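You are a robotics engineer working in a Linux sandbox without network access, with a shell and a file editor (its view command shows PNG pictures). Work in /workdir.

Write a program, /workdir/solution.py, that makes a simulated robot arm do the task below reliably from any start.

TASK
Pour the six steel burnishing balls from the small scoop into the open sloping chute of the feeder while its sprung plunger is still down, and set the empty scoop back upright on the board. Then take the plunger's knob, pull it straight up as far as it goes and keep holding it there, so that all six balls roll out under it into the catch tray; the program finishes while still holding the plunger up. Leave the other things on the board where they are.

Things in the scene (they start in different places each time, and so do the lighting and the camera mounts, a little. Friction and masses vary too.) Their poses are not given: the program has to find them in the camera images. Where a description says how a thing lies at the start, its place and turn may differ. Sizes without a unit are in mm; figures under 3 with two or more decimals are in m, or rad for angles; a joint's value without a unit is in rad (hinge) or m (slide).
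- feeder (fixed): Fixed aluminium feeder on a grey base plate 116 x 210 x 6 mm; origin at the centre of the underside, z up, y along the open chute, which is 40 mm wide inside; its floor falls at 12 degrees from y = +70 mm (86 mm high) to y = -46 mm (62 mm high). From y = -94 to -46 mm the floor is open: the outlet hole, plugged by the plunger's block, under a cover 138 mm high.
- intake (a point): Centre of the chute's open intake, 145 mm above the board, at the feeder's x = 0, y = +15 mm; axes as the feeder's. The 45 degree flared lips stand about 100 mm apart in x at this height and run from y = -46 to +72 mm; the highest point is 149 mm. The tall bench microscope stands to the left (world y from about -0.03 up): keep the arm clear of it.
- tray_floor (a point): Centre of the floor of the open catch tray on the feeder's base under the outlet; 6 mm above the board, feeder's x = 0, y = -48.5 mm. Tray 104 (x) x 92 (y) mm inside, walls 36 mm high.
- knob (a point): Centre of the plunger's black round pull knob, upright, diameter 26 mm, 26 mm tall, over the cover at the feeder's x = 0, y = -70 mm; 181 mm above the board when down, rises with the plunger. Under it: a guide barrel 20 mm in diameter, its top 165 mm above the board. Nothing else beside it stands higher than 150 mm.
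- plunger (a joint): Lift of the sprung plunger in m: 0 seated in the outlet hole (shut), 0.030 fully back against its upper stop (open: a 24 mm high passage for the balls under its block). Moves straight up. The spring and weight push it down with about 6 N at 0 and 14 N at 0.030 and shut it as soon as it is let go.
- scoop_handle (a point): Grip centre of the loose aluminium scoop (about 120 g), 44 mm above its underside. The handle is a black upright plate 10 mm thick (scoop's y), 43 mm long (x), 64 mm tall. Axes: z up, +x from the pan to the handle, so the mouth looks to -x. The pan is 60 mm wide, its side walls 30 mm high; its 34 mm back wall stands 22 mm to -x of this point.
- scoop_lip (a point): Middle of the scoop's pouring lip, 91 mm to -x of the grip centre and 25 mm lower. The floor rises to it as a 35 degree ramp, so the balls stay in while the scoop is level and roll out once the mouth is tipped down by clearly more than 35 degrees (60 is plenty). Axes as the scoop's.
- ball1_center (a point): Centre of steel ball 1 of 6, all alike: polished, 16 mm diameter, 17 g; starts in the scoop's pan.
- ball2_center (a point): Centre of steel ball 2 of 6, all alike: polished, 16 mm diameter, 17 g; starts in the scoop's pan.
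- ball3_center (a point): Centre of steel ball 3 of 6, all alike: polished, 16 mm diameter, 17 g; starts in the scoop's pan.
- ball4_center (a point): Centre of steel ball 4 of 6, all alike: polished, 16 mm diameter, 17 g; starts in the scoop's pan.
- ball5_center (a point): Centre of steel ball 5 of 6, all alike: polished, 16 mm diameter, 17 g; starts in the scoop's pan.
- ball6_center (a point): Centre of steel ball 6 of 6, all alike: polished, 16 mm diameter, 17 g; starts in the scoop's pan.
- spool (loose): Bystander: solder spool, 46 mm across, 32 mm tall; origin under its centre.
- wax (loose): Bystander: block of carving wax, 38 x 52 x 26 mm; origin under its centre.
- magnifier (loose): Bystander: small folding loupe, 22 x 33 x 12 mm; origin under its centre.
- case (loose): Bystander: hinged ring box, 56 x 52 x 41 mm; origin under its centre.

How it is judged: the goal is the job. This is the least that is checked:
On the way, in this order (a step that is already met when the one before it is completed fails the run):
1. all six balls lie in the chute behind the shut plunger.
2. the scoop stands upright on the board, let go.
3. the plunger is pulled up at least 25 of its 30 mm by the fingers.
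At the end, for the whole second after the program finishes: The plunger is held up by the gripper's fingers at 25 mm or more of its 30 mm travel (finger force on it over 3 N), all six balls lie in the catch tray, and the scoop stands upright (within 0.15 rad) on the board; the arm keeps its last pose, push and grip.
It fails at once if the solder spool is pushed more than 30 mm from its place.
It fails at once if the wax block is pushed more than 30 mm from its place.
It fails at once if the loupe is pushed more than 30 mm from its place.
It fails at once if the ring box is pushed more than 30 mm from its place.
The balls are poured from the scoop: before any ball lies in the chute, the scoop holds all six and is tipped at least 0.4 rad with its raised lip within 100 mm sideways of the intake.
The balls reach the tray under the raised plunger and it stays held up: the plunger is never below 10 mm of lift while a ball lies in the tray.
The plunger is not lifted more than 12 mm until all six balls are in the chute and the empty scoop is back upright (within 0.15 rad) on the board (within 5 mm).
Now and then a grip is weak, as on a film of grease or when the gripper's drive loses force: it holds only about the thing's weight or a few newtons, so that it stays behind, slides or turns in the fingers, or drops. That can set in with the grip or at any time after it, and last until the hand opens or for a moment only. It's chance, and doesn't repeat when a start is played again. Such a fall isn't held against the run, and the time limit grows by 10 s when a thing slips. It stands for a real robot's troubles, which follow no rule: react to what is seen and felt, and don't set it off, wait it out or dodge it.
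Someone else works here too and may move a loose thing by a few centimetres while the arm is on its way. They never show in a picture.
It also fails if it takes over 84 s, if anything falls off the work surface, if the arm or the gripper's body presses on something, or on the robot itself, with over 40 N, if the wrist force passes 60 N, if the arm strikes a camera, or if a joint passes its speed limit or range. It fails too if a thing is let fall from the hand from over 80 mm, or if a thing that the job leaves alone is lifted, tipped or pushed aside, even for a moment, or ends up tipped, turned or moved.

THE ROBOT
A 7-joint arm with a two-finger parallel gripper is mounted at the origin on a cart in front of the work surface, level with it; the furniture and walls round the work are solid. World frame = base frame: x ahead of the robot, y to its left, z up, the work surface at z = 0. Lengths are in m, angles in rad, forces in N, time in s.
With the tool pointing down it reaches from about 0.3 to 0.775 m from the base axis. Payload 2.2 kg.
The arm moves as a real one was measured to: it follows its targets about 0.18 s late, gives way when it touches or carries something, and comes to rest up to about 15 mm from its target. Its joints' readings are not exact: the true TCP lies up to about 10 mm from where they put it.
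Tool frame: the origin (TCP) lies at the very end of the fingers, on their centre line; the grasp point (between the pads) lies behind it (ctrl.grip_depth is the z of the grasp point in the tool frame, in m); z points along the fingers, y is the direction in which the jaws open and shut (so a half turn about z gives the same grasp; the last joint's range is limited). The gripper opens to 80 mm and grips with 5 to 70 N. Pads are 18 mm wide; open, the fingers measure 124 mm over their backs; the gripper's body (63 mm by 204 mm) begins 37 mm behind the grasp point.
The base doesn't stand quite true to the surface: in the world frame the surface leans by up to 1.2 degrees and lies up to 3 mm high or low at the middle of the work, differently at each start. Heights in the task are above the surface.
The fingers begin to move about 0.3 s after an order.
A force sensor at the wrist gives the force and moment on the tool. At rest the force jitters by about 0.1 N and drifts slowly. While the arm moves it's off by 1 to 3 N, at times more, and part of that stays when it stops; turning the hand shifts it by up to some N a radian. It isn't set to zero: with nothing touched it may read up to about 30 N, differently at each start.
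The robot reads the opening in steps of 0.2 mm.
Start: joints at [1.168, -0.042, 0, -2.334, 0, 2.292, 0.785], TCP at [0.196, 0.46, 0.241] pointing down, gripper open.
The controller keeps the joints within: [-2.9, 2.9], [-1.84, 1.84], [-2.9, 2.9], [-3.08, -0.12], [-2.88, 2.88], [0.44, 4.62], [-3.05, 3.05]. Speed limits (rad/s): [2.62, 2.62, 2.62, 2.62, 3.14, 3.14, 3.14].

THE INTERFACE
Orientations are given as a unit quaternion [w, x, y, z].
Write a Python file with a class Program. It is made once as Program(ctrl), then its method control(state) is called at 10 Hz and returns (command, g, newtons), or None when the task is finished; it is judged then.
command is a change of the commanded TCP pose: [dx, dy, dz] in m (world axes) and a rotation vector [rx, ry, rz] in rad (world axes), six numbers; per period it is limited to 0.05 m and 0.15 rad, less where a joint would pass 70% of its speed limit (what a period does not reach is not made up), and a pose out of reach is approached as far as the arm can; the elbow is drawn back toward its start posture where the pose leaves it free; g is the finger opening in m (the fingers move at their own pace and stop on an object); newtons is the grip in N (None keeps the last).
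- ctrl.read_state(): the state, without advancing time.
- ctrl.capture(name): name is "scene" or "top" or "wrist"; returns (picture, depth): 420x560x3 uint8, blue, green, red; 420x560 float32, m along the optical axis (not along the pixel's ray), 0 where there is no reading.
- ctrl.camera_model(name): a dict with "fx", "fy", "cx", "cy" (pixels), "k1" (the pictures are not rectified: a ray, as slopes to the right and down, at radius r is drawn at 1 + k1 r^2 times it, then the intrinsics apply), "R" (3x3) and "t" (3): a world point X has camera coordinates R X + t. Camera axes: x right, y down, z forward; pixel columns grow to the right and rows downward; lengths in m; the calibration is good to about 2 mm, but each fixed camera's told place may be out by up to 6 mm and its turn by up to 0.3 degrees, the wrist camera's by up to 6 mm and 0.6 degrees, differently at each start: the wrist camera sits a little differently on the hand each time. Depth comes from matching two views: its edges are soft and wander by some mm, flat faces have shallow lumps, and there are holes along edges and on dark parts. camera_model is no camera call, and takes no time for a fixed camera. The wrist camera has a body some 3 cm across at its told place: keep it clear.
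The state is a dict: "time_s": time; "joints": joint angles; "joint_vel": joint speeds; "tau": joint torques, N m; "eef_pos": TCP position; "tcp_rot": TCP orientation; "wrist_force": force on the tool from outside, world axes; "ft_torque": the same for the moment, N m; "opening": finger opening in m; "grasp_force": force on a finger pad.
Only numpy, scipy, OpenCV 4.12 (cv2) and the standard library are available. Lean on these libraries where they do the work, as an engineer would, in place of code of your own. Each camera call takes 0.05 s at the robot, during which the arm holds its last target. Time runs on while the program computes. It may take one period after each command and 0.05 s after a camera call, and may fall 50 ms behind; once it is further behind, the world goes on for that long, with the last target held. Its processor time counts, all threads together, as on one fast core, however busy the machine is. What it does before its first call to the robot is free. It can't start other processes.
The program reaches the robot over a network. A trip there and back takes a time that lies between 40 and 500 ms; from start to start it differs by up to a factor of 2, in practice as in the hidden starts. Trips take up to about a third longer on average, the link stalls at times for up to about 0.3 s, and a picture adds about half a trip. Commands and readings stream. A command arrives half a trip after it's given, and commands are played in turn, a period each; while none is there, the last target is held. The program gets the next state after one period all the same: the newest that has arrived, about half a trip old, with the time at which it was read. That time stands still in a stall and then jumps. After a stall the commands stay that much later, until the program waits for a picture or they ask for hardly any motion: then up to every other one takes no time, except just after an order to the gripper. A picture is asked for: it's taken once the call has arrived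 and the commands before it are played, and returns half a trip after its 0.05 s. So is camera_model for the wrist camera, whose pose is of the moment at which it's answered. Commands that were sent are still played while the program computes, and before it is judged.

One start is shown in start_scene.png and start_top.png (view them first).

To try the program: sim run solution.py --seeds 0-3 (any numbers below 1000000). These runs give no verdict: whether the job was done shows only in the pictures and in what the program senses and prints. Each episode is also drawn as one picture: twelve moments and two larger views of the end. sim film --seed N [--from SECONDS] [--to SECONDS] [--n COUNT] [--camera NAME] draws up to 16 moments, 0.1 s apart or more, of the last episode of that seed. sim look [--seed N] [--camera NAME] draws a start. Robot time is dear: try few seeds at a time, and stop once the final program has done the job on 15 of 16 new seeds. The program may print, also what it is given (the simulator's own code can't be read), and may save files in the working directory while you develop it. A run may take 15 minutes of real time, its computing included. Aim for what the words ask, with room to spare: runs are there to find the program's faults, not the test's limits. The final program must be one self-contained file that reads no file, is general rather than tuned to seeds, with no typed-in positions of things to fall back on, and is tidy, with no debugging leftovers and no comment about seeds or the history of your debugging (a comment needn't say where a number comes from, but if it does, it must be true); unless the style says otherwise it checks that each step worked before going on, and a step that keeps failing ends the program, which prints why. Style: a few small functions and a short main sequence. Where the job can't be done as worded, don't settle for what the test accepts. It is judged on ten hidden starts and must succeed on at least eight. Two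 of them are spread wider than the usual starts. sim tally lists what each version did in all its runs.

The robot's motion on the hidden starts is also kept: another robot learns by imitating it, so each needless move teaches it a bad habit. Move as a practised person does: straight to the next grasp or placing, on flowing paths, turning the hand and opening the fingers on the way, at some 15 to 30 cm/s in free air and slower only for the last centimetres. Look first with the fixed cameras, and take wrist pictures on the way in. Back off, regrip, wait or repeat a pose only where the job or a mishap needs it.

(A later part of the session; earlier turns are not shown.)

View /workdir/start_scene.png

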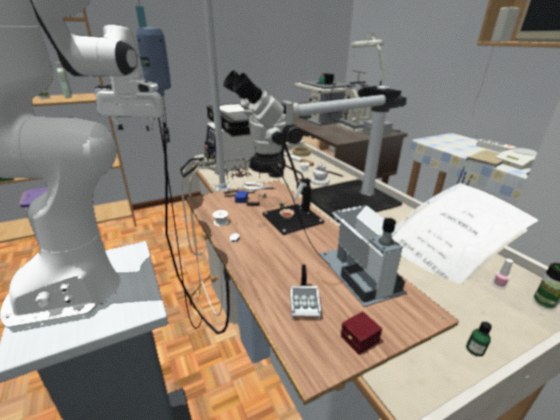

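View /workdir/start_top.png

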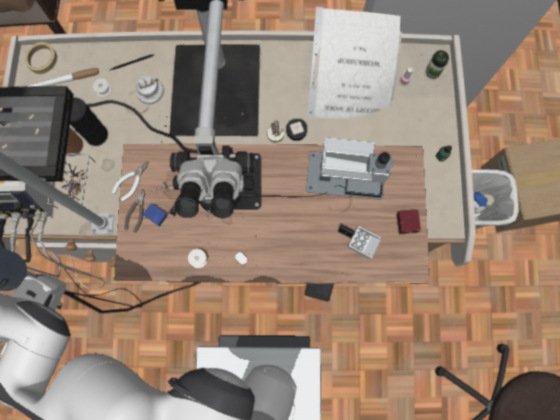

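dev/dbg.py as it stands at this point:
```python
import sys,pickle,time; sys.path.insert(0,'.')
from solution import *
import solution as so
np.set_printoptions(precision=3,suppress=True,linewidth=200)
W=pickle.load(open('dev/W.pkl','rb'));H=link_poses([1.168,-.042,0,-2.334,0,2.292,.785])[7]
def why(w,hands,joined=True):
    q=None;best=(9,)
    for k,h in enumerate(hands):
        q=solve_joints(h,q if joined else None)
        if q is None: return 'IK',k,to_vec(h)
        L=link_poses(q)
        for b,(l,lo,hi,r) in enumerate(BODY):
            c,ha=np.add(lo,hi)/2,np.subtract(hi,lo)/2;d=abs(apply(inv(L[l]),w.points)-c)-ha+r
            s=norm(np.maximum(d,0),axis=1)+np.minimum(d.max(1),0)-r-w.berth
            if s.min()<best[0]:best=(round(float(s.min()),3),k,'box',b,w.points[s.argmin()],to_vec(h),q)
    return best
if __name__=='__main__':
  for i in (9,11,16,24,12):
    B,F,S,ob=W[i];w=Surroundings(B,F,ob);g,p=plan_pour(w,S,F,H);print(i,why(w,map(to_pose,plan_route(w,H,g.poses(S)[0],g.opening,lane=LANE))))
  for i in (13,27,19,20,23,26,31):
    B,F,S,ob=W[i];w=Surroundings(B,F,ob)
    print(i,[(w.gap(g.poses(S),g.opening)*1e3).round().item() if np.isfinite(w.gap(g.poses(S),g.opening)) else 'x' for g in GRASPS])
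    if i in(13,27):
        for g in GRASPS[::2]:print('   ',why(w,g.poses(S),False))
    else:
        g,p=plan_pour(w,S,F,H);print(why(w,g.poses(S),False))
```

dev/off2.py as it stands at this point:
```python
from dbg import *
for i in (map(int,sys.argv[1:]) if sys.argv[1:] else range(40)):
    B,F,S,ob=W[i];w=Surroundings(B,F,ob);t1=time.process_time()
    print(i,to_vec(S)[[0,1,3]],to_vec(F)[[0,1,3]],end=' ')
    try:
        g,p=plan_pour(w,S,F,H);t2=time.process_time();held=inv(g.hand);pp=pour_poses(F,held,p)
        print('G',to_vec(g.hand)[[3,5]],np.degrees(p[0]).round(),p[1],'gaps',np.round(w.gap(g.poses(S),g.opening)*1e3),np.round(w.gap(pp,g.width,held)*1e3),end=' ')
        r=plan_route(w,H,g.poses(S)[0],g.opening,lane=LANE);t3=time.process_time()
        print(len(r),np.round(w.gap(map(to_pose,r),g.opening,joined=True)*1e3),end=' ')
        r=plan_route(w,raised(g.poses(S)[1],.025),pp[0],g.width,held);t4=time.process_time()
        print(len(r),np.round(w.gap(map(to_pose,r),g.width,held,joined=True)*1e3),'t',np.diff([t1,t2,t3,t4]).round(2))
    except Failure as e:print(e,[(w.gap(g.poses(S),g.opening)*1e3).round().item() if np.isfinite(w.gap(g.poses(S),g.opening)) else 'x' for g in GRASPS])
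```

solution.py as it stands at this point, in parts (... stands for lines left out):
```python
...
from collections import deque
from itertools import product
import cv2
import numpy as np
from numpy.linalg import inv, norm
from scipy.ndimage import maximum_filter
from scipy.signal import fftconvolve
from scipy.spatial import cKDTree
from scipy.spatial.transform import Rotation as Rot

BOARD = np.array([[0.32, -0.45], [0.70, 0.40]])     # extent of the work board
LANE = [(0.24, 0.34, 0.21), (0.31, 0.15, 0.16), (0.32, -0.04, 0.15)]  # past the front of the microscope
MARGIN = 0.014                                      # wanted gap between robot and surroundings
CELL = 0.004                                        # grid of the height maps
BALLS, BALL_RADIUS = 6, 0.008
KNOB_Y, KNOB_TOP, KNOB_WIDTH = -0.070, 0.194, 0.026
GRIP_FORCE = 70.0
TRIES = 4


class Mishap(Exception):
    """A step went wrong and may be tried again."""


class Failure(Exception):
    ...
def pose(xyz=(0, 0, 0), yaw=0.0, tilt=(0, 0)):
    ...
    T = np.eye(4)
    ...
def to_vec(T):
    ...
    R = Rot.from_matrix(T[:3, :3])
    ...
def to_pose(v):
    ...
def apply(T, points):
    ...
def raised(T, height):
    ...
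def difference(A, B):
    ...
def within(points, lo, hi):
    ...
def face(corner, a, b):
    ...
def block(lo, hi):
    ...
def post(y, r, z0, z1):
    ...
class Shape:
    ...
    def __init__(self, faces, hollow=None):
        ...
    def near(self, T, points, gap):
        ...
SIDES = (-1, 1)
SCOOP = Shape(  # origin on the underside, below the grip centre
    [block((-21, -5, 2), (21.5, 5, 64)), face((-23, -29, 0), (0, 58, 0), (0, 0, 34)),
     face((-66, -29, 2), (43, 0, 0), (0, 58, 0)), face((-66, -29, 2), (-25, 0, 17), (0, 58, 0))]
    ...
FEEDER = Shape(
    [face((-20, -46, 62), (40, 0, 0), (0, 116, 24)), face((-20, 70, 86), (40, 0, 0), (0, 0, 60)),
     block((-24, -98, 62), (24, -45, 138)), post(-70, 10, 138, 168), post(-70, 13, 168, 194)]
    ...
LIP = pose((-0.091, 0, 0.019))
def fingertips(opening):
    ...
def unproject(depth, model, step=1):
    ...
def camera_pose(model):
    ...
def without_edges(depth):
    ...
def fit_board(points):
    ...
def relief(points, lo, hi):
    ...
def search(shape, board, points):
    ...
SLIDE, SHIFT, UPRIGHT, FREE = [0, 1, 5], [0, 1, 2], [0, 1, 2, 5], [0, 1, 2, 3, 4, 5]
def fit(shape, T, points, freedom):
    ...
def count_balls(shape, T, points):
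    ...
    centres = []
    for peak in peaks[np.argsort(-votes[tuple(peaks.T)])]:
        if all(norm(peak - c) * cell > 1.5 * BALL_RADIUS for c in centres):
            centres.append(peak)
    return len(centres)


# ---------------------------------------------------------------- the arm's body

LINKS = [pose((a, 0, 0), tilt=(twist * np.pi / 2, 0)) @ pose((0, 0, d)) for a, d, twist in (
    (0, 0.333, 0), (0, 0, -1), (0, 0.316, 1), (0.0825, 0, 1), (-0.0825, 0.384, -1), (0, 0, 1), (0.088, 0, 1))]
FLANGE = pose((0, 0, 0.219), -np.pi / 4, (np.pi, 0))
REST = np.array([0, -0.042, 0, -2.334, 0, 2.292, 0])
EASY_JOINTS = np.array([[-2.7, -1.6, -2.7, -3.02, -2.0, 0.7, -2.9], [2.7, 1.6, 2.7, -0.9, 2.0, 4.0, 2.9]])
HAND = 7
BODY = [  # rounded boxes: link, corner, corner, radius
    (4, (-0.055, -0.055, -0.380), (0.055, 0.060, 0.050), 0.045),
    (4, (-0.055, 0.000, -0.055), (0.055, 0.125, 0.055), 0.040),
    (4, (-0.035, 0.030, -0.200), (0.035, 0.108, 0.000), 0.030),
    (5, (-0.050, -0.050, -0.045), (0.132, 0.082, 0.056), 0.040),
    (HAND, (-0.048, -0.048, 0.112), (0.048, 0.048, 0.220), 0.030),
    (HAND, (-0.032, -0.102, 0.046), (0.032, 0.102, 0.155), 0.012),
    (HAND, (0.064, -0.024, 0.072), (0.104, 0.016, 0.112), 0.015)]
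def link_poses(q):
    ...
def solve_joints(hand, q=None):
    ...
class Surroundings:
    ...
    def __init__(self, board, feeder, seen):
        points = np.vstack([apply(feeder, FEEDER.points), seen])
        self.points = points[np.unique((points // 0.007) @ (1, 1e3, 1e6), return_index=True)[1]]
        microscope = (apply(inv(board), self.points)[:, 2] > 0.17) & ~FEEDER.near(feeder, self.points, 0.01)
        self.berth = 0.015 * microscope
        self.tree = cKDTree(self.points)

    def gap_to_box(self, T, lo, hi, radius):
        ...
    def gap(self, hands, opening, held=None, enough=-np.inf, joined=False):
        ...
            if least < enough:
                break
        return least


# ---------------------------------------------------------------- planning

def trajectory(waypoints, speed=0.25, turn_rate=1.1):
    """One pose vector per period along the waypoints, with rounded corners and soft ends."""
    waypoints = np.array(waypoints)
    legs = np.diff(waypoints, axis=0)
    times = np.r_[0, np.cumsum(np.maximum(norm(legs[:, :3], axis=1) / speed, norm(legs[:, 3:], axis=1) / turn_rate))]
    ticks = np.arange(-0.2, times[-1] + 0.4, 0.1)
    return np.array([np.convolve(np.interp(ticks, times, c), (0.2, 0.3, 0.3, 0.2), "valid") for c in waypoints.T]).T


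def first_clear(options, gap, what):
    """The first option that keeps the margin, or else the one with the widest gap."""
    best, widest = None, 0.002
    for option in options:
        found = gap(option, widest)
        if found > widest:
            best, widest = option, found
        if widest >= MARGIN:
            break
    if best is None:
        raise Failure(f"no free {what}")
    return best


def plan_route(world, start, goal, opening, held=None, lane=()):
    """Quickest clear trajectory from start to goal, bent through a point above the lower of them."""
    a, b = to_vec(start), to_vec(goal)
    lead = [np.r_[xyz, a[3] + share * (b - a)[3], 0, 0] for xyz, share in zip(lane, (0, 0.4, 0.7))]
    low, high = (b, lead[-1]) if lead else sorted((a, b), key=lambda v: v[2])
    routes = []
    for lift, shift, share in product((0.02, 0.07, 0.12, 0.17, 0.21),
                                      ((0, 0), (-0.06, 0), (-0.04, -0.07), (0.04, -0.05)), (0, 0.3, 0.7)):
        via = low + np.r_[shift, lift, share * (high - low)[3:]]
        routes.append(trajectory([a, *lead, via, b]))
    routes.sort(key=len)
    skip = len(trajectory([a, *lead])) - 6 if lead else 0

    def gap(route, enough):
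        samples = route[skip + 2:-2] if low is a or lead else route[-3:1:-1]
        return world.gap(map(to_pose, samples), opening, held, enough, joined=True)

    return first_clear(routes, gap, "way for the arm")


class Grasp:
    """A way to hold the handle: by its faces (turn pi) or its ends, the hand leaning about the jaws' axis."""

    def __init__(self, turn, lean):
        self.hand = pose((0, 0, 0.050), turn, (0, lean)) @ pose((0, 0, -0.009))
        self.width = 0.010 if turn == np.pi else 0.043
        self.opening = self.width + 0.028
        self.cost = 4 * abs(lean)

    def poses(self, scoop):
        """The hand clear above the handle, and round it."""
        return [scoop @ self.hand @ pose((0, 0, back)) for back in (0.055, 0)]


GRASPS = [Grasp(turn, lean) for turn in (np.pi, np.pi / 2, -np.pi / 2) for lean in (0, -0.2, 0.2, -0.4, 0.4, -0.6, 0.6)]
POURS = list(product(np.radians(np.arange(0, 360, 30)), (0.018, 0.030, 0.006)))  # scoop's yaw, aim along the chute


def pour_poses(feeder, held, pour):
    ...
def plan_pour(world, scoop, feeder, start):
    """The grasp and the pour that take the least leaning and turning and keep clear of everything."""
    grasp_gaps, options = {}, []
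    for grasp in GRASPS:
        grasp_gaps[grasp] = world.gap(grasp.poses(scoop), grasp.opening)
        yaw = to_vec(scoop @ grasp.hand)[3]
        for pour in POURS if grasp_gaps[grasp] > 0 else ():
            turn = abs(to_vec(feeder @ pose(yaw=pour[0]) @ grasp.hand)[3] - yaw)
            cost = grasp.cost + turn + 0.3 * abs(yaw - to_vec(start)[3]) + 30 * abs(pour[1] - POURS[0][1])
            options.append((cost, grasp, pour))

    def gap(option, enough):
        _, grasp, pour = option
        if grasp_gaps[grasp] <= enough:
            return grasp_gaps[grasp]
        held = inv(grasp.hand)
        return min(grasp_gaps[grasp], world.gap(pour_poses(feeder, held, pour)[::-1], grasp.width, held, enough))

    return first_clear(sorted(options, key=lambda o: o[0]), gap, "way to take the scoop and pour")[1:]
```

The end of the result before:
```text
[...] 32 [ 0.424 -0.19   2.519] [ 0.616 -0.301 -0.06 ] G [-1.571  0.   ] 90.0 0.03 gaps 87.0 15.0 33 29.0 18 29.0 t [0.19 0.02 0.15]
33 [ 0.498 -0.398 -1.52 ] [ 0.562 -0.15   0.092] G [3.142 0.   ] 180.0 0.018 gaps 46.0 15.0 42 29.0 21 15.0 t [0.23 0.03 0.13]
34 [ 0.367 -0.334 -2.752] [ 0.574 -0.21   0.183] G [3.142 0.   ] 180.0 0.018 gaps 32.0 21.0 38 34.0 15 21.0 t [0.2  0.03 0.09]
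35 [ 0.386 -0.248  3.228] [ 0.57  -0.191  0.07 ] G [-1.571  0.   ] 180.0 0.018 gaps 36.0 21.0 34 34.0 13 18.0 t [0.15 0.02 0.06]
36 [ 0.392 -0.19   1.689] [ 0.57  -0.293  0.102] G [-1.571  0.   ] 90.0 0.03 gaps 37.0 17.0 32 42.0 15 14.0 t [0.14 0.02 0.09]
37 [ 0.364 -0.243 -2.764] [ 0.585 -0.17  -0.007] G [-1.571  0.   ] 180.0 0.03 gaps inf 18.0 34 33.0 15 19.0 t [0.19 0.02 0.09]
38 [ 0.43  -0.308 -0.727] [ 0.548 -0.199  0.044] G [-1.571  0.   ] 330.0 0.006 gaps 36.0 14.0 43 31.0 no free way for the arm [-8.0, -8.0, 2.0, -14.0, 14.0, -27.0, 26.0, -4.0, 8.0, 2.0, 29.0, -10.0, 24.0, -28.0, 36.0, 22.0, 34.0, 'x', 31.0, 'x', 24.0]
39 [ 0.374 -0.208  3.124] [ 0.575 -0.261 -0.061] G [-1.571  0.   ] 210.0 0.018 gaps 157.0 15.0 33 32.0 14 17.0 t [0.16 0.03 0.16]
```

```bash
cd /workdir; python3 - <<'E'
s=open('solution.py').read()
a=s.index('def trajectory(');b=s.index('def first_clear')
s=s[:a]+'''def waypoint(T, speed=FAST, turn_rate=1.1):
    """A pose vector with the pace of the leg that leads to it."""
    return np.r_[to_vec(T), speed, turn_rate]


def trajectory(waypoints):
    """One pose vector per period along the waypoints, with rounded corners and soft ends."""
    poses, pace = np.hsplit(np.array(waypoints), [6])
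    legs = norm(np.diff(poses, axis=0).reshape(-1, 2, 3), axis=2)
    times = np.r_[0, np.cumsum((legs / pace[1:]).max(axis=1))]
    ticks = np.arange(-0.2, times[-1] + 0.4, 0.1)
    return np.array([np.convolve(np.interp(ticks, times, c), (0.2, 0.3, 0.3, 0.2), "valid") for c in poses.T]).T


'''+s[b:]
a=s.index('def plan_route(');b=s.index('class Grasp')
s=s[:a]+'''def plan_route(world, start, goal, opening, held=None, low_start=True):
    """Waypoints of the quickest clear way between two waypoints, bent above its low end."""
    low, high = (start, goal) if low_start else (goal, start)
    routes = []
    for lift, shift, share, over in product((0.02, 0.07, 0.13, 0.19), ((0, 0), (-0.06, 0.01), (-0.03, -0.07)),
                                            (0, 0.3, 0.7), (0, 0.045)):
        bend = low[:6] + np.r_[shift, lift, share * (high - low)[3:6]]
        crest = [high[:6] + np.r_[0.3 * (bend - high[:6])[:2], over, 0.3 * (bend - high[:6])[3:]]] if over else []
        routes.append([waypoint(to_pose(v)) for v in [bend, *crest][::1 if low_start else -1]] + [goal])

    def gap(route, enough):
        samples = trajectory([start, *route])[2:-2][::1 if low_start else -1]
        return world.gap(map(to_pose, samples), opening, held, enough, joined=True)

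    return first_clear(sorted(routes, key=lambda r: len(trajectory([start, *r]))), gap, "way for the arm")


def lane(start, goal):
    """Waypoints from the start posture past the microscope, turning the hand on the way."""
    a, b = to_vec(start)[3], to_vec(goal)[3]
    return [waypoint(pose(xyz, a + share * (b - a))) for xyz, share in zip(LANE, (0, 0.4, 0.7))]


'''+s[b:]
s=s.replace('''        self.hand = pose((0, 0, 0.050), turn, (0, lean)) @ pose((0, 0, -0.009))
''','''        self.hand = pose((0, 0, 0.050), turn, (0, lean)) @ pose((0, 0, -0.009))
''').replace('''
    def poses(self, scoop):
        """The hand clear above the handle, and round it."""
        return [scoop @ self.hand @ pose((0, 0, back)) for back in (0.055, 0)]
''','''

def backed(hand, distance=0.055):
    """The hand drawn back along its axis, by default until it is clear of the scoop."""
    return hand @ pose((0, 0, distance))
''').replace("world.gap(grasp.poses(scoop), grasp.opening)","world.gap([scoop @ grasp.hand, backed(scoop @ grasp.hand)], grasp.opening)")
s=s.replace("GRIP_FORCE = 70.0\n","GRIP_FORCE = 70.0\nFAST, SLOW = 0.25, 0.08\n")
s=s.replace('''        microscope = (apply(inv(board), self.points)[:, 2] > 0.17) & ~FEEDER.near(feeder, self.points, 0.01)
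        self.berth = 0.015 * microscope
''','''        tall = apply(inv(board), self.points)[:, 2] > 0.17
        self.berth = np.where(tall, 0.015, 0.006) * ~FEEDER.near(feeder, self.points, 0.01)
''')
s+='''

def knob_pose(feeder, yaw):
    """The hand round the knob, turned no further from yaw than its camera needs to look into the chute."""
    return feeder @ pose((0, KNOB_Y, KNOB_TOP - 0.022), np.clip(yaw - to_vec(feeder)[3], 1.0, 2.1))


def plan_place(world, board, home, grasp, held, yaws):
    """A free place for the scoop near its home, with the hand's yaw between the two given."""
    middle, options = np.array([-0.035, 0, 0]), []
    centre = apply(inv(board) @ home, middle)
    corners = [(x, y, 0) for x in (SCOOP.lo[0], SCOOP.hi[0]) for y in (SCOOP.lo[1], SCOOP.hi[1])]
    steps = np.arange(-0.12, 0.121, 0.03)
    for yaw in np.mean(yaws) + 0.45 * np.arange(-4, 5):
        turned = pose(yaw=yaw - to_vec(inv(held))[3]) @ pose(-middle)
        for shift in product(steps, steps):
            place = turned.copy()
            place[:2, 3] += centre[:2] + shift
            if within(apply(place, corners)[:, :2], BOARD[0] + 0.025, BOARD[1] - 0.025).all():
                options.append((norm(shift) + 0.03 * abs(yaw - np.array(yaws)).max(), board @ place))

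    def gap(option, enough):
        hand = option[1] @ inv(held)
        return world.gap([hand, backed(hand)], grasp.opening, held, enough + 0.008) - 0.008

    return first_clear(sorted(options, key=lambda o: o[0]), gap, "place for the scoop")[1]


# ---------------------------------------------------------------- the robot

class Robot:
    """Follows trajectories, works the gripper and takes pictures."""

    def __init__(self, ctrl):
        self.ctrl, self.state = ctrl, ctrl.read_state()
        self.sent = self.hand()
        self.recent = deque([to_vec(self.sent)] * 2, maxlen=8)
        self.trim = np.zeros(6)
        self.opening, self.holding = self.state["opening"], None
        self.mount = inv(self.hand()) @ camera_pose(ctrl.camera_model("wrist"))
        self.models = {name: ctrl.camera_model(name) for name in ("scene", "top", "wrist")}
        points = apply(self.mount, unproject(ctrl.capture("wrist")[1], self.models["wrist"], 2))
        error, share = fit(fingertips(self.opening), np.eye(4), points, SHIFT)
        if share < 0.7:
            raise Failure("the wrist camera does not see the fingers")
        self.mount = inv(error) @ self.mount

    def hand(self):
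        return link_poses(self.state["joints"])[HAND]

    def target(self):
        return to_pose(self.recent[-1])

    def force(self):
        return np.array(self.state["wrist_force"])

    def step(self, vec=None, trim=True):
        """One period. The trim takes up how far the arm lies off its recent targets."""
        self.recent.append(self.recent[-1] if vec is None else vec)
        if trim:
            recent = np.array(self.recent)
            errors = np.linspace(recent[:-1], recent[1:], 10).reshape(-1, 6) - to_vec(self.hand())
            error = errors[norm(errors * (1, 1, 1, 0.15, 0.15, 0.15), axis=1).argmin()]
            self.trim += 0.15 * np.clip(error, -TRIM_LIMIT / 3, TRIM_LIMIT / 3)
            self.trim = np.clip(self.trim, -TRIM_LIMIT, TRIM_LIMIT)
        target = to_pose(self.recent[-1] + self.trim)
        command, self.sent = difference(target, self.sent), target
        yield command, self.opening, GRIP_FORCE
        if self.holding and abs(self.state["opening"] - self.holding) > 0.004:
            self.holding = None
            raise Mishap("the grip was lost")

    def wait(self, periods, trim=False):
        for _ in range(periods):
            yield from self.step(trim=trim)

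    def move(self, waypoints, guard=np.inf, trim=True):
        """Follow the waypoints; a push of more than guard newtons stops the move."""
        before = self.force()
        for vec in trajectory([waypoint(self.target()), *waypoints]):
            yield from self.step(vec, trim)
            if norm(self.force() - before) > guard:
                self.recent.append(to_vec(self.hand()))
                raise Mishap("the hand ran into something")

    def close(self, width):
        """Grip and check that the fingers stop at the expected width."""
        self.opening = 0.0
        for _ in range(20):
            last = self.state["opening"]
            yield from self.step(trim=False)
            if self.state["grasp_force"] > 1 and abs(self.state["opening"] - last) < 0.0005 \\
                    and abs(last - width) < 0.003:
                self.holding = last
                return
        raise Mishap(f"the fingers closed to {self.state['opening'] * 1000:.0f} mm, not {width * 1000:.0f} mm")

    def release(self, opening):
        self.opening, self.holding = opening, None
        for _ in range(15):
            if self.state["opening"] > opening - 0.012:
                return
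            yield from self.step(trim=False)
        raise Failure("the fingers do not open")

    def look(self):
        """The hand's pose and the points its camera sees, without the fingers."""
        depth = self.ctrl.capture("wrist")[1]
        self.state = self.ctrl.read_state()
        hand = link_poses(self.state["joints"] - 0.05 * np.array(self.state["joint_vel"]))[HAND]
        points = apply(self.mount, unproject(depth, self.models["wrist"], 2))
        y = self.state["opening"] / 2
        fingers = within(np.c_[points[:, 0], abs(points[:, 1]), points[:, 2]],
                         (-0.016, y - 0.002, -0.004), (0.016, y + 0.03, 0.06))
        return hand, apply(hand, points[~fingers])

    def view(self, name):
        """A fixed camera's points: all of them, and those clear of smeared edges."""
        depth, model = self.ctrl.capture(name)[1], self.models[name]
        return [apply(camera_pose(model), unproject(d, model, step)) for d, step in ((depth, 1), (without_edges(depth), 2))]


# ---------------------------------------------------------------- the job

class Program:
    def __init__(self, ctrl):
        self.ctrl, self.robot = ctrl, None
        self.poured = False
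        self.steps = self.main()

    def control(self, state):
        if self.robot:
            self.robot.state = state
        return next(self.steps, None)

    def main(self):
        try:
            self.robot = Robot(self.ctrl)
            self.survey()
            yield from self.retry(self.empty_scoop, self.recover_scoop)
            yield from self.retry(self.pull_plunger, self.let_go_of_knob)
            print("Done: the balls have left the chute and the plunger is held up.")
        except (Failure, Mishap) as reason:
            print(f"Stopped: {reason}.")

    def retry(self, attempt, recover):
        for _ in range(TRIES):
            try:
                return (yield from attempt())
            except Mishap as reason:
                print(f"At {self.robot.state['time_s']:.1f} s: {reason}.")
                yield from recover()
        raise Failure(f"{attempt.__name__} went wrong {TRIES} times")

    # -- finding things

    def survey(self):
        """Find the board, the feeder, the scoop and everything else with the fixed cameras."""
        (scene, scene_sharp), (top, top_sharp) = self.robot.view("scene"), self.robot.view("top")
        self.board = fit_board(scene)
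        level = self.board @ inv(fit_board(top))
        both = np.vstack([scene, apply(level, top)])
        self.feeder, feeder_share = fit(FEEDER, search(FEEDER, self.board, both), scene, SLIDE)
        self.scoop, scoop_share = fit(SCOOP, search(SCOOP, self.board, both), scene, SLIDE)
        if min(feeder_share, scoop_share) < 0.3:
            raise Failure("the feeder or the scoop is not to be seen")
        self.seen = np.empty((0, 3))
        sharp = np.vstack([scene_sharp, apply(level, top_sharp)])
        self.note_obstacles(sharp[~SCOOP.near(self.scoop, sharp, 0.02)], 0.6)

    def note_obstacles(self, points, ceiling):
        keep = within(apply(inv(self.board), points), (0.33, -0.6, 0.015), (0.85, 0.25, ceiling))
        self.seen = np.vstack([self.seen, points[keep & ~FEEDER.near(self.feeder, points, 0.025)]])
        self.world = Surroundings(self.board, self.feeder, self.seen)

    def find_scoop(self):
        """Locate the standing scoop from close by. True if it is where it was expected."""
        _, points = self.robot.look()
        scoop, share = fit(SCOOP, self.scoop, points, UPRIGHT)
        if share < GOOD_FIT:
            scene, _ = self.robot.view("scene")
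            both = np.vstack([points, scene])
            low = both[(apply(inv(self.board), both)[:, 2] < 0.075) & ~FEEDER.near(self.feeder, both, 0.005)]
            rough, rough_share = fit(SCOOP, search(SCOOP, self.board, low), scene, SLIDE)
            scoop, share = fit(SCOOP, rough, points, UPRIGHT)
            if share < GOOD_FIT:
                if rough_share < 0.6:
                    raise Failure("the scoop does not stand upright on the board")
                self.scoop = rough
                return False
        shift, turn = np.split(difference(scoop, self.scoop), 2)
        self.scoop = scoop
        if norm(shift[:2]) > 0.016 or norm(turn) > 0.2:
            return False
        # So small an offset is the cameras' and joints' error, which the neighbouring things share.
        self.board, self.feeder = raised(self.board, shift[2]), pose(shift) @ self.feeder
        self.seen = self.seen + shift
        self.world = Surroundings(self.board, self.feeder, self.seen)
        return True

    def find_feeder(self, points):
        feeder, share = fit(FEEDER, self.feeder, points, UPRIGHT)
        if share < GOOD_FIT:
            raise Mishap("the feeder is not seen clearly")
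        self.feeder = feeder

    def find_held(self, hand, points):
        """Measure the scoop's pose in the hand, also if it has swung round the pads."""
        for swing in (0, 0.3, 0.6, 0.9):
            pivot = pose((0, 0, 0.05))
            scoop, share = fit(SCOOP, hand @ self.held @ pivot @ pose(tilt=(0, -swing)) @ inv(pivot), points, FREE)
            if share > GOOD_FIT:
                self.held = inv(hand) @ scoop
                return True
        return False

    def check_grip(self):
        """Make sure by eye that the scoop sits in the hand as it was taken. Returns the other points seen."""
        hand, points = self.robot.look()
        if not self.find_held(hand, points):
            raise Mishap("the scoop is not in the hand")
        slip = inv(self.grasp.hand) @ inv(self.held)
        self.left = count_balls(SCOOP, hand @ self.held, points)
        if norm(slip[:3, 3]) > 0.010 or norm(difference(slip, np.eye(4))[3:]) > 0.13:
            raise Mishap("the scoop has slipped in the fingers")
        return points[~SCOOP.near(hand @ self.held, points, 0.005)]

    # -- the scoop

    def empty_scoop(self):
        if not self.poured:
            yield from self.reach_scoop()
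            yield from self.lift_scoop()
            yield from self.pour()

    def reach_scoop(self):
        robot = self.robot
        for _ in range(TRIES):
            self.grasp, self.way = plan_pour(self.world, self.scoop, self.feeder, robot.target())
            above = backed(self.scoop @ self.grasp.hand)
            robot.opening = self.grasp.opening
            lead = lane(robot.target(), above) if robot.target()[1, 3] > LANE[0][1] else [waypoint(robot.target())]
            yield from robot.move(lead + plan_route(self.world, lead[-1], waypoint(above, 0.18), robot.opening, low_start=False))
            if self.find_scoop():
                hand = self.scoop @ self.grasp.hand
                return (yield from robot.move([waypoint(backed(hand, 0.032), SLOW), waypoint(hand, SLOW)], guard=9))
        raise Failure("the scoop does not stay in its place")

    def lift_scoop(self):
        """Grip, make sure just off the board that the grip holds, and carry the scoop to the intake."""
        robot = self.robot
        self.held, robot.opening = inv(self.grasp.hand), 0.0
        yield from robot.wait(2, trim=True)
        lifted = waypoint(raised(robot.target(), 0.022), SLOW)
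        arrival = waypoint(pour_poses(self.feeder, self.held, self.way)[0], 0.18)
        route = plan_route(self.world, lifted, arrival, self.grasp.width, self.held)
        yield from robot.close(self.grasp.width)
        yield from robot.move([lifted])
        self.check_grip()
        yield from robot.move(route)

    def pour(self):
        robot = self.robot
        self.find_feeder(self.check_grip())
        arrival, brink, tipped = pour_poses(self.feeder, self.held, self.way)
        yield from robot.move([waypoint(brink, 0.15, 0.7), waypoint(tipped, SLOW, 0.45)])
        yield from robot.wait(2, trim=True)
        way_down = self.plan_set_down([waypoint(brink), waypoint(arrival)])
        for _ in range(TRIES):
            self.check_grip()
            if self.left == 0:
                self.poured = True
                return (yield from self.set_down(way_down))
            lip = robot.target() @ self.held @ LIP
            yield from robot.move([waypoint(lip @ pose(tilt=(0, -0.06)) @ inv(self.held @ LIP), SLOW, 0.45)])
        raise Failure(f"{self.left} balls stay in the scoop")

    def plan_set_down(self, lead):
        """Look for a free place on the board, and return the waypoints to it."""
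        self.note_obstacles(self.robot.view("scene")[1], 0.07)
        yaws = lead[-1][3], to_vec(knob_pose(self.feeder, lead[-1][3]))[3]
        self.scoop = plan_place(self.world, self.board, self.scoop, self.grasp, self.held, yaws)
        hand = self.scoop @ inv(self.held)
        route = plan_route(self.world, lead[-1], waypoint(raised(hand, 0.025), 0.2), self.grasp.width, self.held, False)
        return lead + route + [waypoint(raised(hand, -0.003), 0.06)]

    def set_down(self, waypoints):
        yield from self.robot.move(waypoints)
        yield from self.robot.release(self.grasp.opening)

    def recover_scoop(self):
        """Put the scoop down if it is still in the hand, draw back and find it again."""
        robot = self.robot
        hand, points = robot.look()
        if robot.state["opening"] > 0.007 and robot.opening == 0 and self.find_held(hand, points):
            robot.holding = None
            lowest = apply(inv(self.board) @ hand @ self.held, SCOOP.points)[:, 2].min()
            if lowest < 0.03:
                yield from robot.move([waypoint(self.scoop @ self.grasp.hand, SLOW)], trim=False)
            else:
                yield from robot.move(self.plan_set_down([waypoint(raised(robot.target(), 0.02))]))
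        yield from robot.release(self.grasp.opening)
        if robot.target()[2, 3] < 0.09:
            yield from robot.move([waypoint(backed(robot.target()), 0.15)])
        self.find_scoop()

    # -- the plunger

    def pull_plunger(self):
        yield from self.reach_knob()
        yield from self.robot.close(KNOB_WIDTH)
        yield from self.pull()
        for _ in range(TRIES):
            yield from self.robot.wait(6)
            _, points = self.robot.look()
            self.find_feeder(points)
            if plunger_lift(self.feeder, points) < 0.027:
                raise Mishap("the plunger is not fully up")
            if count_balls(FEEDER, self.feeder, points) == 0:
                return
        raise Failure("balls stay in the chute")

    def reach_knob(self):
        robot = self.robot
        yaw = to_vec(robot.target())[3]
        above = waypoint(backed(knob_pose(self.feeder, yaw), 0.045), 0.18)
        if robot.target()[2, 3] < 0.09:
            clear = waypoint(backed(robot.target()), 0.15)
            route = [clear, *plan_route(self.world, clear, above, robot.opening)]
        else:
            route = [above]
        robot.opening = max(robot.opening, KNOB_WIDTH + 0.026)
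        yield from robot.move(route)
        self.check_ready()
        hand = knob_pose(self.feeder, yaw)
        yield from robot.move([waypoint(backed(hand, 0.028), SLOW), waypoint(hand, SLOW)], guard=9)
        robot.opening = 0.0
        yield from robot.wait(2, trim=True)

    def check_ready(self):
        """The plunger may only be drawn with all balls behind it and the scoop standing."""
        _, points = self.robot.look()
        self.find_feeder(points)
        if self.drawn:
            return
        balls = count_balls(FEEDER, self.feeder, points)
        if balls < BALLS:
            raise Mishap(f"only {balls} balls are seen in the chute")
        scoop, share = fit(SCOOP, self.scoop, self.robot.view("scene")[0], UPRIGHT)
        if share < 0.5:
            self.find_scoop()

    def pull(self):
        """Draw the knob up until its stop is felt; the arm gives way, so the target leads the hand."""
        robot = self.robot
        before, bottom, vec = robot.force(), robot.hand()[2, 3], to_vec(robot.target())
        self.drawn = True
        for _ in range(30):
            rise, pull = robot.hand()[2, 3] - bottom, (before - robot.force())[2]
            if rise > 0.045:
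                raise Mishap("the knob slides out of the fingers")
            if pull > (19 if rise > 0.024 else 30):
                return
            vec = vec + np.r_[self.feeder[:3, 2] * (0.005 if rise < 0.015 else 0.003), 0, 0, 0]
            yield from robot.step(vec, trim=False)
        raise Mishap("the plunger's stop is not felt")

    def let_go_of_knob(self):
        """Ease the pull before opening, so that the hand does not spring up."""
        robot = self.robot
        robot.holding = None
        yield from robot.move([waypoint(robot.hand())], trim=False)
        yield from robot.release(KNOB_WIDTH + 0.026)
'''
s=s.replace("TRIES = 4\n","TRIM_LIMIT = np.array([0.02, 0.02, 0.02, 0.12, 0.08, 0.08])\nGOOD_FIT = 0.7\nTRIES = 4\n").replace("self.poured = False\n","self.poured = self.drawn = False\n")
s=s.replace('''# ---------------------------------------------------------------- the arm's body''','''def plunger_lift(feeder, points):
    """Height of the knob's top above its rest."""
    local = apply(inv(feeder), points)
    top = local[within(local, (-0.008, KNOB_Y - 0.008, KNOB_TOP - 0.006), (0.008, KNOB_Y + 0.008, KNOB_TOP + 0.04)), 2]
    return np.median(top) - KNOB_TOP if len(top) > 5 else 0.0


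# ---------------------------------------------------------------- the arm's body''')
open('solution.py','w').write(s)
E
cat > dev/wrap.py <<'E'

import pickle as _pk, sys as _sys, os as _os
_P=Program;_fit=fit;_cb=count_balls;_pl=plunger_lift;_R=[];_CUR=[None]
def _t(): return f"{_CUR[0].robot.state['time_s']:.1f}" if _CUR[0].robot else '0'
def fit(shape,T,points,fr):
    r=_fit(shape,T,points,fr);n='S' if shape is SCOOP else 'F' if shape is FEEDER else 'fing'
    print(_t(),_sys._getframe(1).f_code.co_name,n,f'{r[1]:.2f}',(difference(r[0],T)*1000).round().astype(int));return r
def count_balls(shape,T,points):
    r=_cb(shape,T,points);print('   balls',r);_R.append(('S' if shape is SCOOP else 'F',T,points[shape.near(T,points,.01)].astype('f4'),r));return r
def plunger_lift(f,p):
    r=_pl(f,p);print('   lift',round(r,4));return r
class _C:
    def __init__(s,c):s.c=c;s.pics=[]
    def __getattr__(s,n):return getattr(s.c,n)
    def capture(s,n):
        r=s.c.capture(n);s.pics.append((n,r,s.c.read_state()));return r
class Program(_P):
    def __init__(s,c):
        _CUR[0]=s;s.log=[];super().__init__(_C(c))
    def control(s,st):
        r=super().control(st)
        if s.robot:s.log.append((st,s.robot.recent[-1],s.robot.trim.copy(),s.robot.opening))
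        if r is None:
            tag=f"{int(abs(s.log[0][0]['wrist_force'][0])*1e3)}";print('tag',tag,'grasp',to_vec(s.grasp.hand)[[3,5]].round(1),np.round(s.way,3),'F',to_vec(s.feeder)[:2].round(3))
            _pk.dump((s.log,s.ctrl.pics,_R,s.robot.models,s.robot.mount),open(f'/workdir/dev/r{tag}.pkl','wb'))
        return r
E
cat > dev/go.sh <<'E'
cd /workdir; cat solution.py dev/wrap.py > dev/d.py; sim run dev/d.py --seeds $1
E
cat > dev/off2.py <<'E'
from dbg import *
for i in (map(int,sys.argv[1:]) if sys.argv[1:] else range(40)):
    B,F,S,ob=W[i];w=Surroundings(B,F,ob);t=[time.process_time()]
    print(i,to_vec(S)[[0,1,3]],end=' ')
    def rt(a,b,o,h=None,ls=True):
        r=trajectory([a]+plan_route(w,a,b,o,h,ls));t.append(time.process_time());print(len(r),np.round(w.gap(map(to_pose,r),o,h,joined=True)*1e3),end=' | ')
    try:
        g,p=plan_pour(w,S,F,H);t.append(time.process_time());held=inv(g.hand);pp=pour_poses(F,held,p);h=S@g.hand
        print('G',to_vec(g.hand)[[3,5]],np.degrees(p[0]).round(),p[1],end=' ')
        rt(lane(H,h)[-1],waypoint(backed(h)),g.opening,None,False)
        rt(waypoint(raised(h,.022)),waypoint(pp[0]),g.width,held)
        y=to_vec(pp[0])[3];Pl=plan_place(w,B,S,g,held,(y,to_vec(knob_pose(F,y))[3]));t.append(time.process_time());h=Pl@g.hand
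        print(to_vec(Pl)[[0,1,3]],end=' ')
        rt(waypoint(pp[0]),waypoint(raised(h,.025)),g.width,held,False)
        rt(waypoint(backed(h)),waypoint(backed(knob_pose(F,to_vec(h)[3]),.045)),g.opening)
        print(np.diff(t).round(1))
    except Failure as e:print(e)
E
export OMP_NUM_THREADS=1 OPENBLAS_NUM_THREADS=1; python3 dev/off2.py
```

```text
0 [ 0.369 -0.229  2.052] G [3.142 0.   ] 120.0 0.018 12 inf | 16 28.0 | [ 0.38  -0.265  3.302] 16 15.0 | 15 15.0 | [0.2 0.  0.1 0.  0.1 0.1]
1 [ 0.358 -0.244  2.716] G [-1.571 -0.2  ] 150.0 0.018 13 inf | 14 24.0 | [ 0.383 -0.224  1.771] 14 20.0 | 17 23.0 | [0.3 0.  0.1 0.  0.1 0.1]
2 [ 0.503 -0.125  0.703] G [3.142 0.6  ] 60.0 0.018 15 12.0 | 19 3.0 | [ 0.433 -0.085  1.972] 19 22.0 | 23 14.0 | [0.2 0.  0.2 0.1 0.1 0.2]
3 [ 0.482 -0.24  -0.745] G [3.142 0.   ] 330.0 0.018 15 19.0 | 19 18.0 | [ 0.486 -0.234 -0.527] 18 15.0 | 13 18.0 | [0.2 0.  0.3 0.  0.2 0.1]
4 [ 0.436 -0.172 -1.571] G [3.142 0.   ] 330.0 0.018 11 25.0 | 21 18.0 | [ 0.46  -0.163 -0.812] 20 19.0 | 15 20.0 | [0.4 0.  0.2 0.1 0.2 0.1]
5 [ 0.406 -0.199 -1.736] G [-1.571  0.   ] 180.0 0.018 12 30.0 | 15 16.0 | [ 0.411 -0.2   -1.601] 16 25.0 | 13 17.0 | [0.1 0.  0.1 0.  0.1 0. ]
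6 [ 0.426 -0.334 -1.754] G [3.142 0.   ] 330.0 0.018 17 19.0 | 21 14.0 | [ 0.463 -0.315 -0.482] 19 20.0 | 12 15.0 | [0.1 0.  0.1 0.  0.2 0. ]
7 [ 0.449 -0.205  0.237] G [1.571 0.   ] 30.0 0.018 13 21.0 | 19 19.0 | [ 0.447 -0.199  0.406] 19 20.0 | 15 19.0 | [0.1 0.  0.1 0.  0.1 0.1]
8 [ 0.429 -0.258  0.855] G [1.571 0.   ] 30.0 0.018 14 30.0 | 21 16.0 | [ 0.415 -0.251  1.3  ] 21 17.0 | 15 23.0 | [0.1 0.  0.1 0.  0.1 0.1]
9 [ 0.385 -0.25  -1.83 ] G [3.142 0.   ] 210.0 0.018 13 131.0 | 15 29.0 | [ 0.391 -0.251 -1.667] 15 32.0 | 16 23.0 | [0.2 0.  0.  0.  0.1 0.1]
10 [ 0.406 -0.154  2.772] G [-1.571  0.2  ] 180.0 0.018 10 102.0 | 14 20.0 | [ 0.405 -0.173  3.303] 13 21.0 | 17 23.0 | [0.2 0.  0.1 0.  0.1 0.1]
11 [ 0.401 -0.282 -2.068] G [3.142 0.   ] 180.0 0.018 15 59.0 | 14 16.0 | [ 0.389 -0.272 -2.525] 13 19.0 | 15 23.0 | [0.2 0.  0.1 0.  0.1 0.1]
12 [ 0.476 -0.301 -0.317] G [ 1.571 -0.4  ] 0.0 0.018 17 25.0 | 22 19.0 | [ 0.448 -0.292 -0.057] 22 18.0 | 14 23.0 | [0.2 0.  0.6 0.1 0.4 0.1]
13 [ 0.498 -0.063  0.858] G [3.142 0.6  ] 90.0 0.03 14 26.0 | 15 11.0 | [ 0.421 -0.094  2.306] 17 15.0 | 20 15.0 | [0.2 0.1 0.1 0.1 0.1 0.1]
14 [ 0.497 -0.224  1.321] G [1.571 0.   ] 60.0 0.018 15 32.0 | 18 25.0 | [ 0.491 -0.223  1.51 ] 18 25.0 | 14 18.0 | [0.2 0.  0.3 0.1 0.3 0.1]
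15 [ 0.39  -0.194  2.807] G [-1.571  0.   ] 210.0 0.018 11 124.0 | 16 16.0 | [ 0.395 -0.226 -2.516] 15 20.0 | 15 15.0 | [0.3 0.  0.1 0.  0.2 0.1]
16 [ 0.428 -0.18  -1.425] G [3.142 0.   ] 330.0 0.018 12 28.0 | 20 17.0 | [ 0.447 -0.171 -0.816] 19 19.0 | 15 19.0 | [0.3 0.  0.2 0.1 0.2 0.1]
17 [ 0.442 -0.129  2.358] G [-1.571  0.   ] 90.0 0.018 10 37.0 | 17 15.0 | [ 0.454 -0.121  1.936] 17 14.0 | 19 23.0 | [0.3 0.  0.1 0.1 0.2 0.2]
18 [ 0.518 -0.33   1.455] G [3.142 0.   ] 90.0 0.018 19 30.0 | 22 14.0 | [ 0.517 -0.33   1.46 ] 21 16.0 | 27 23.0 | [0.2 0.1 0.3 0.1 0.3 0.2]
19 [ 0.443 -0.084 -1.456] G [3.142 0.   ] 0.0 0.018 9 16.0 | 21 14.0 | [ 0.422 -0.081 -1.184] 20 19.0 | 15 17.0 | [0.3 0.  0.3 0.1 0.2 0.1]
20 [ 0.468 -0.179  1.507] G [1.571 0.2  ] 0.0 0.018 12 59.0 | 19 21.0 | [ 0.474 -0.18   1.343] 19 19.0 | 13 16.0 | [0.2 0.  0.1 0.1 0.1 0.1]
21 [ 0.472 -0.157  3.194] G [-1.571  0.   ] 210.0 0.018 12 28.0 | 17 15.0 | [ 0.446 -0.172 -2.63 ] 15 18.0 | 15 16.0 | [0.2 0.  0.2 0.1 0.1 0.1]
22 [ 0.42  -0.197  0.625] G [1.571 0.   ] 30.0 0.018 12 27.0 | 20 14.0 | [ 0.395 -0.183  1.474] 21 17.0 | 15 17.0 | [0.2 0.  0.1 0.1 0.1 0.1]
23 [ 0.449 -0.12   0.951] G [-1.571 -0.4  ] 150.0 0.018 10 28.0 | 18 15.0 | [ 0.399 -0.129  2.548] 13 17.0 | 15 23.0 | [0.5 0.  0.1 0.  0.1 0.1]
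24 [ 0.458 -0.191  0.066] G [3.142 0.   ] 330.0 0.018 13 40.0 | 18 14.0 | [ 0.457 -0.201 -0.224] 18 16.0 | 14 17.0 | [0.1 0.  0.1 0.  0.2 0.1]
25 [ 0.449 -0.199  0.224] G [ 3.142 -0.2  ] 330.0 0.018 13 30.0 | 19 19.0 | [ 0.448 -0.22  -0.382] 20 28.0 | 14 17.0 | [0.2 0.  0.2 0.1 0.3 0.1]
26 [ 0.456 -0.282 -0.731] G [ 1.571 -0.4  ] 330.0 0.018 16 126.0 | 21 19.0 | [ 0.462 -0.274 -0.454] 20 18.0 | 14 23.0 | [0.2 0.  0.6 0.  0.4 0.1]
27 [ 0.515 -0.079  2.579] G [-1.571 -0.6  ] 90.0 0.018 12 19.0 | 16 22.0 | [ 0.518 -0.075  2.429] 16 19.0 | 18 17.0 | [0.2 0.  0.1 0.1 0.1 0.1]
28 [ 0.414 -0.26  -1.877] G [ 3.142 -0.2  ] 180.0 0.018 14 132.0 | 16 22.0 | [ 0.396 -0.247 -2.512] 15 24.0 | 16 23.0 | [0.6 0.  0.1 0.  0.1 0.1]
29 [ 0.38  -0.218  1.326] G [-1.571  0.   ] 90.0 0.03 12 96.0 | 17 32.0 | [ 0.387 -0.22   1.992] 17 17.0 | 16 23.0 | [0.3 0.  0.1 0.  0.1 0.1]
30 [ 0.46  -0.169  0.917] G [1.571 0.2  ] 0.0 0.018 12 28.0 | 19 16.0 | [ 0.459 -0.168  0.94 ] 18 15.0 | 14 18.0 | [0.3 0.  0.2 0.1 0.1 0.1]
31 [ 0.474 -0.303 -0.951] G [ 1.571 -0.4  ] 330.0 0.018 17 40.0 | 19 18.0 | [ 0.475 -0.243 -0.943] 21 15.0 | 15 23.0 | [0.2 0.  0.3 0.3 0.4 0.1]
32 [ 0.424 -0.19   2.519] G [-1.571  0.   ] 90.0 0.03 12 79.0 | 17 22.0 | [ 0.437 -0.179  2.011] 16 19.0 | 17 23.0 | [0.3 0.  0.1 0.  0.1 0.1]
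33 [ 0.498 -0.398 -1.52 ] G [3.142 0.   ] 180.0 0.018 20 31.0 | 19 15.0 | [ 0.493 -0.398 -1.65 ] 19 17.0 | 14 19.0 | [0.4 0.  0.1 0.1 0.1 0.1]
34 [ 0.367 -0.334 -2.752] G [3.142 0.   ] 180.0 0.018 16 inf | 15 19.0 | [ 0.395 -0.298  3.375] 13 20.0 | 14 15.0 | [0.3 0.  0.1 0.1 0.1 0.1]
35 [ 0.386 -0.248  3.228] G [-1.571  0.   ] 180.0 0.018 13 37.0 | 13 21.0 | [ 0.386 -0.248  3.211] 13 22.0 | 15 23.0 | [0.2 0.  0.1 0.  0.1 0.1]
36 [ 0.392 -0.19   1.689] G [-1.571  0.   ] 90.0 0.03 11 85.0 | 16 20.0 | [ 0.39  -0.19   1.722] 16 21.0 | 17 23.0 | [0.3 0.  0.1 0.  0.1 0. ]
37 [ 0.364 -0.243 -2.764] G [-1.571  0.   ] 180.0 0.03 13 inf | 15 19.0 | [ 0.391 -0.23   3.134] 14 20.0 | 15 23.0 | [0.3 0.  0.1 0.  0.1 0.1]
38 [ 0.43  -0.308 -0.727] G [-1.571  0.   ] 330.0 0.006 16 31.0 | 21 14.0 | [ 0.39  -0.132  1.968] 26 18.0 | 16 23.0 | [0.2 0.  0.8 1.1 0.2 0.1]
39 [ 0.374 -0.208  3.124] G [-1.571  0.   ] 210.0 0.018 11 132.0 | 14 19.0 | [ 0.377 -0.224 -2.679] 14 21.0 | 15 19.0 | [0.3 0.  0.1 0.  0.2 0.1]
```

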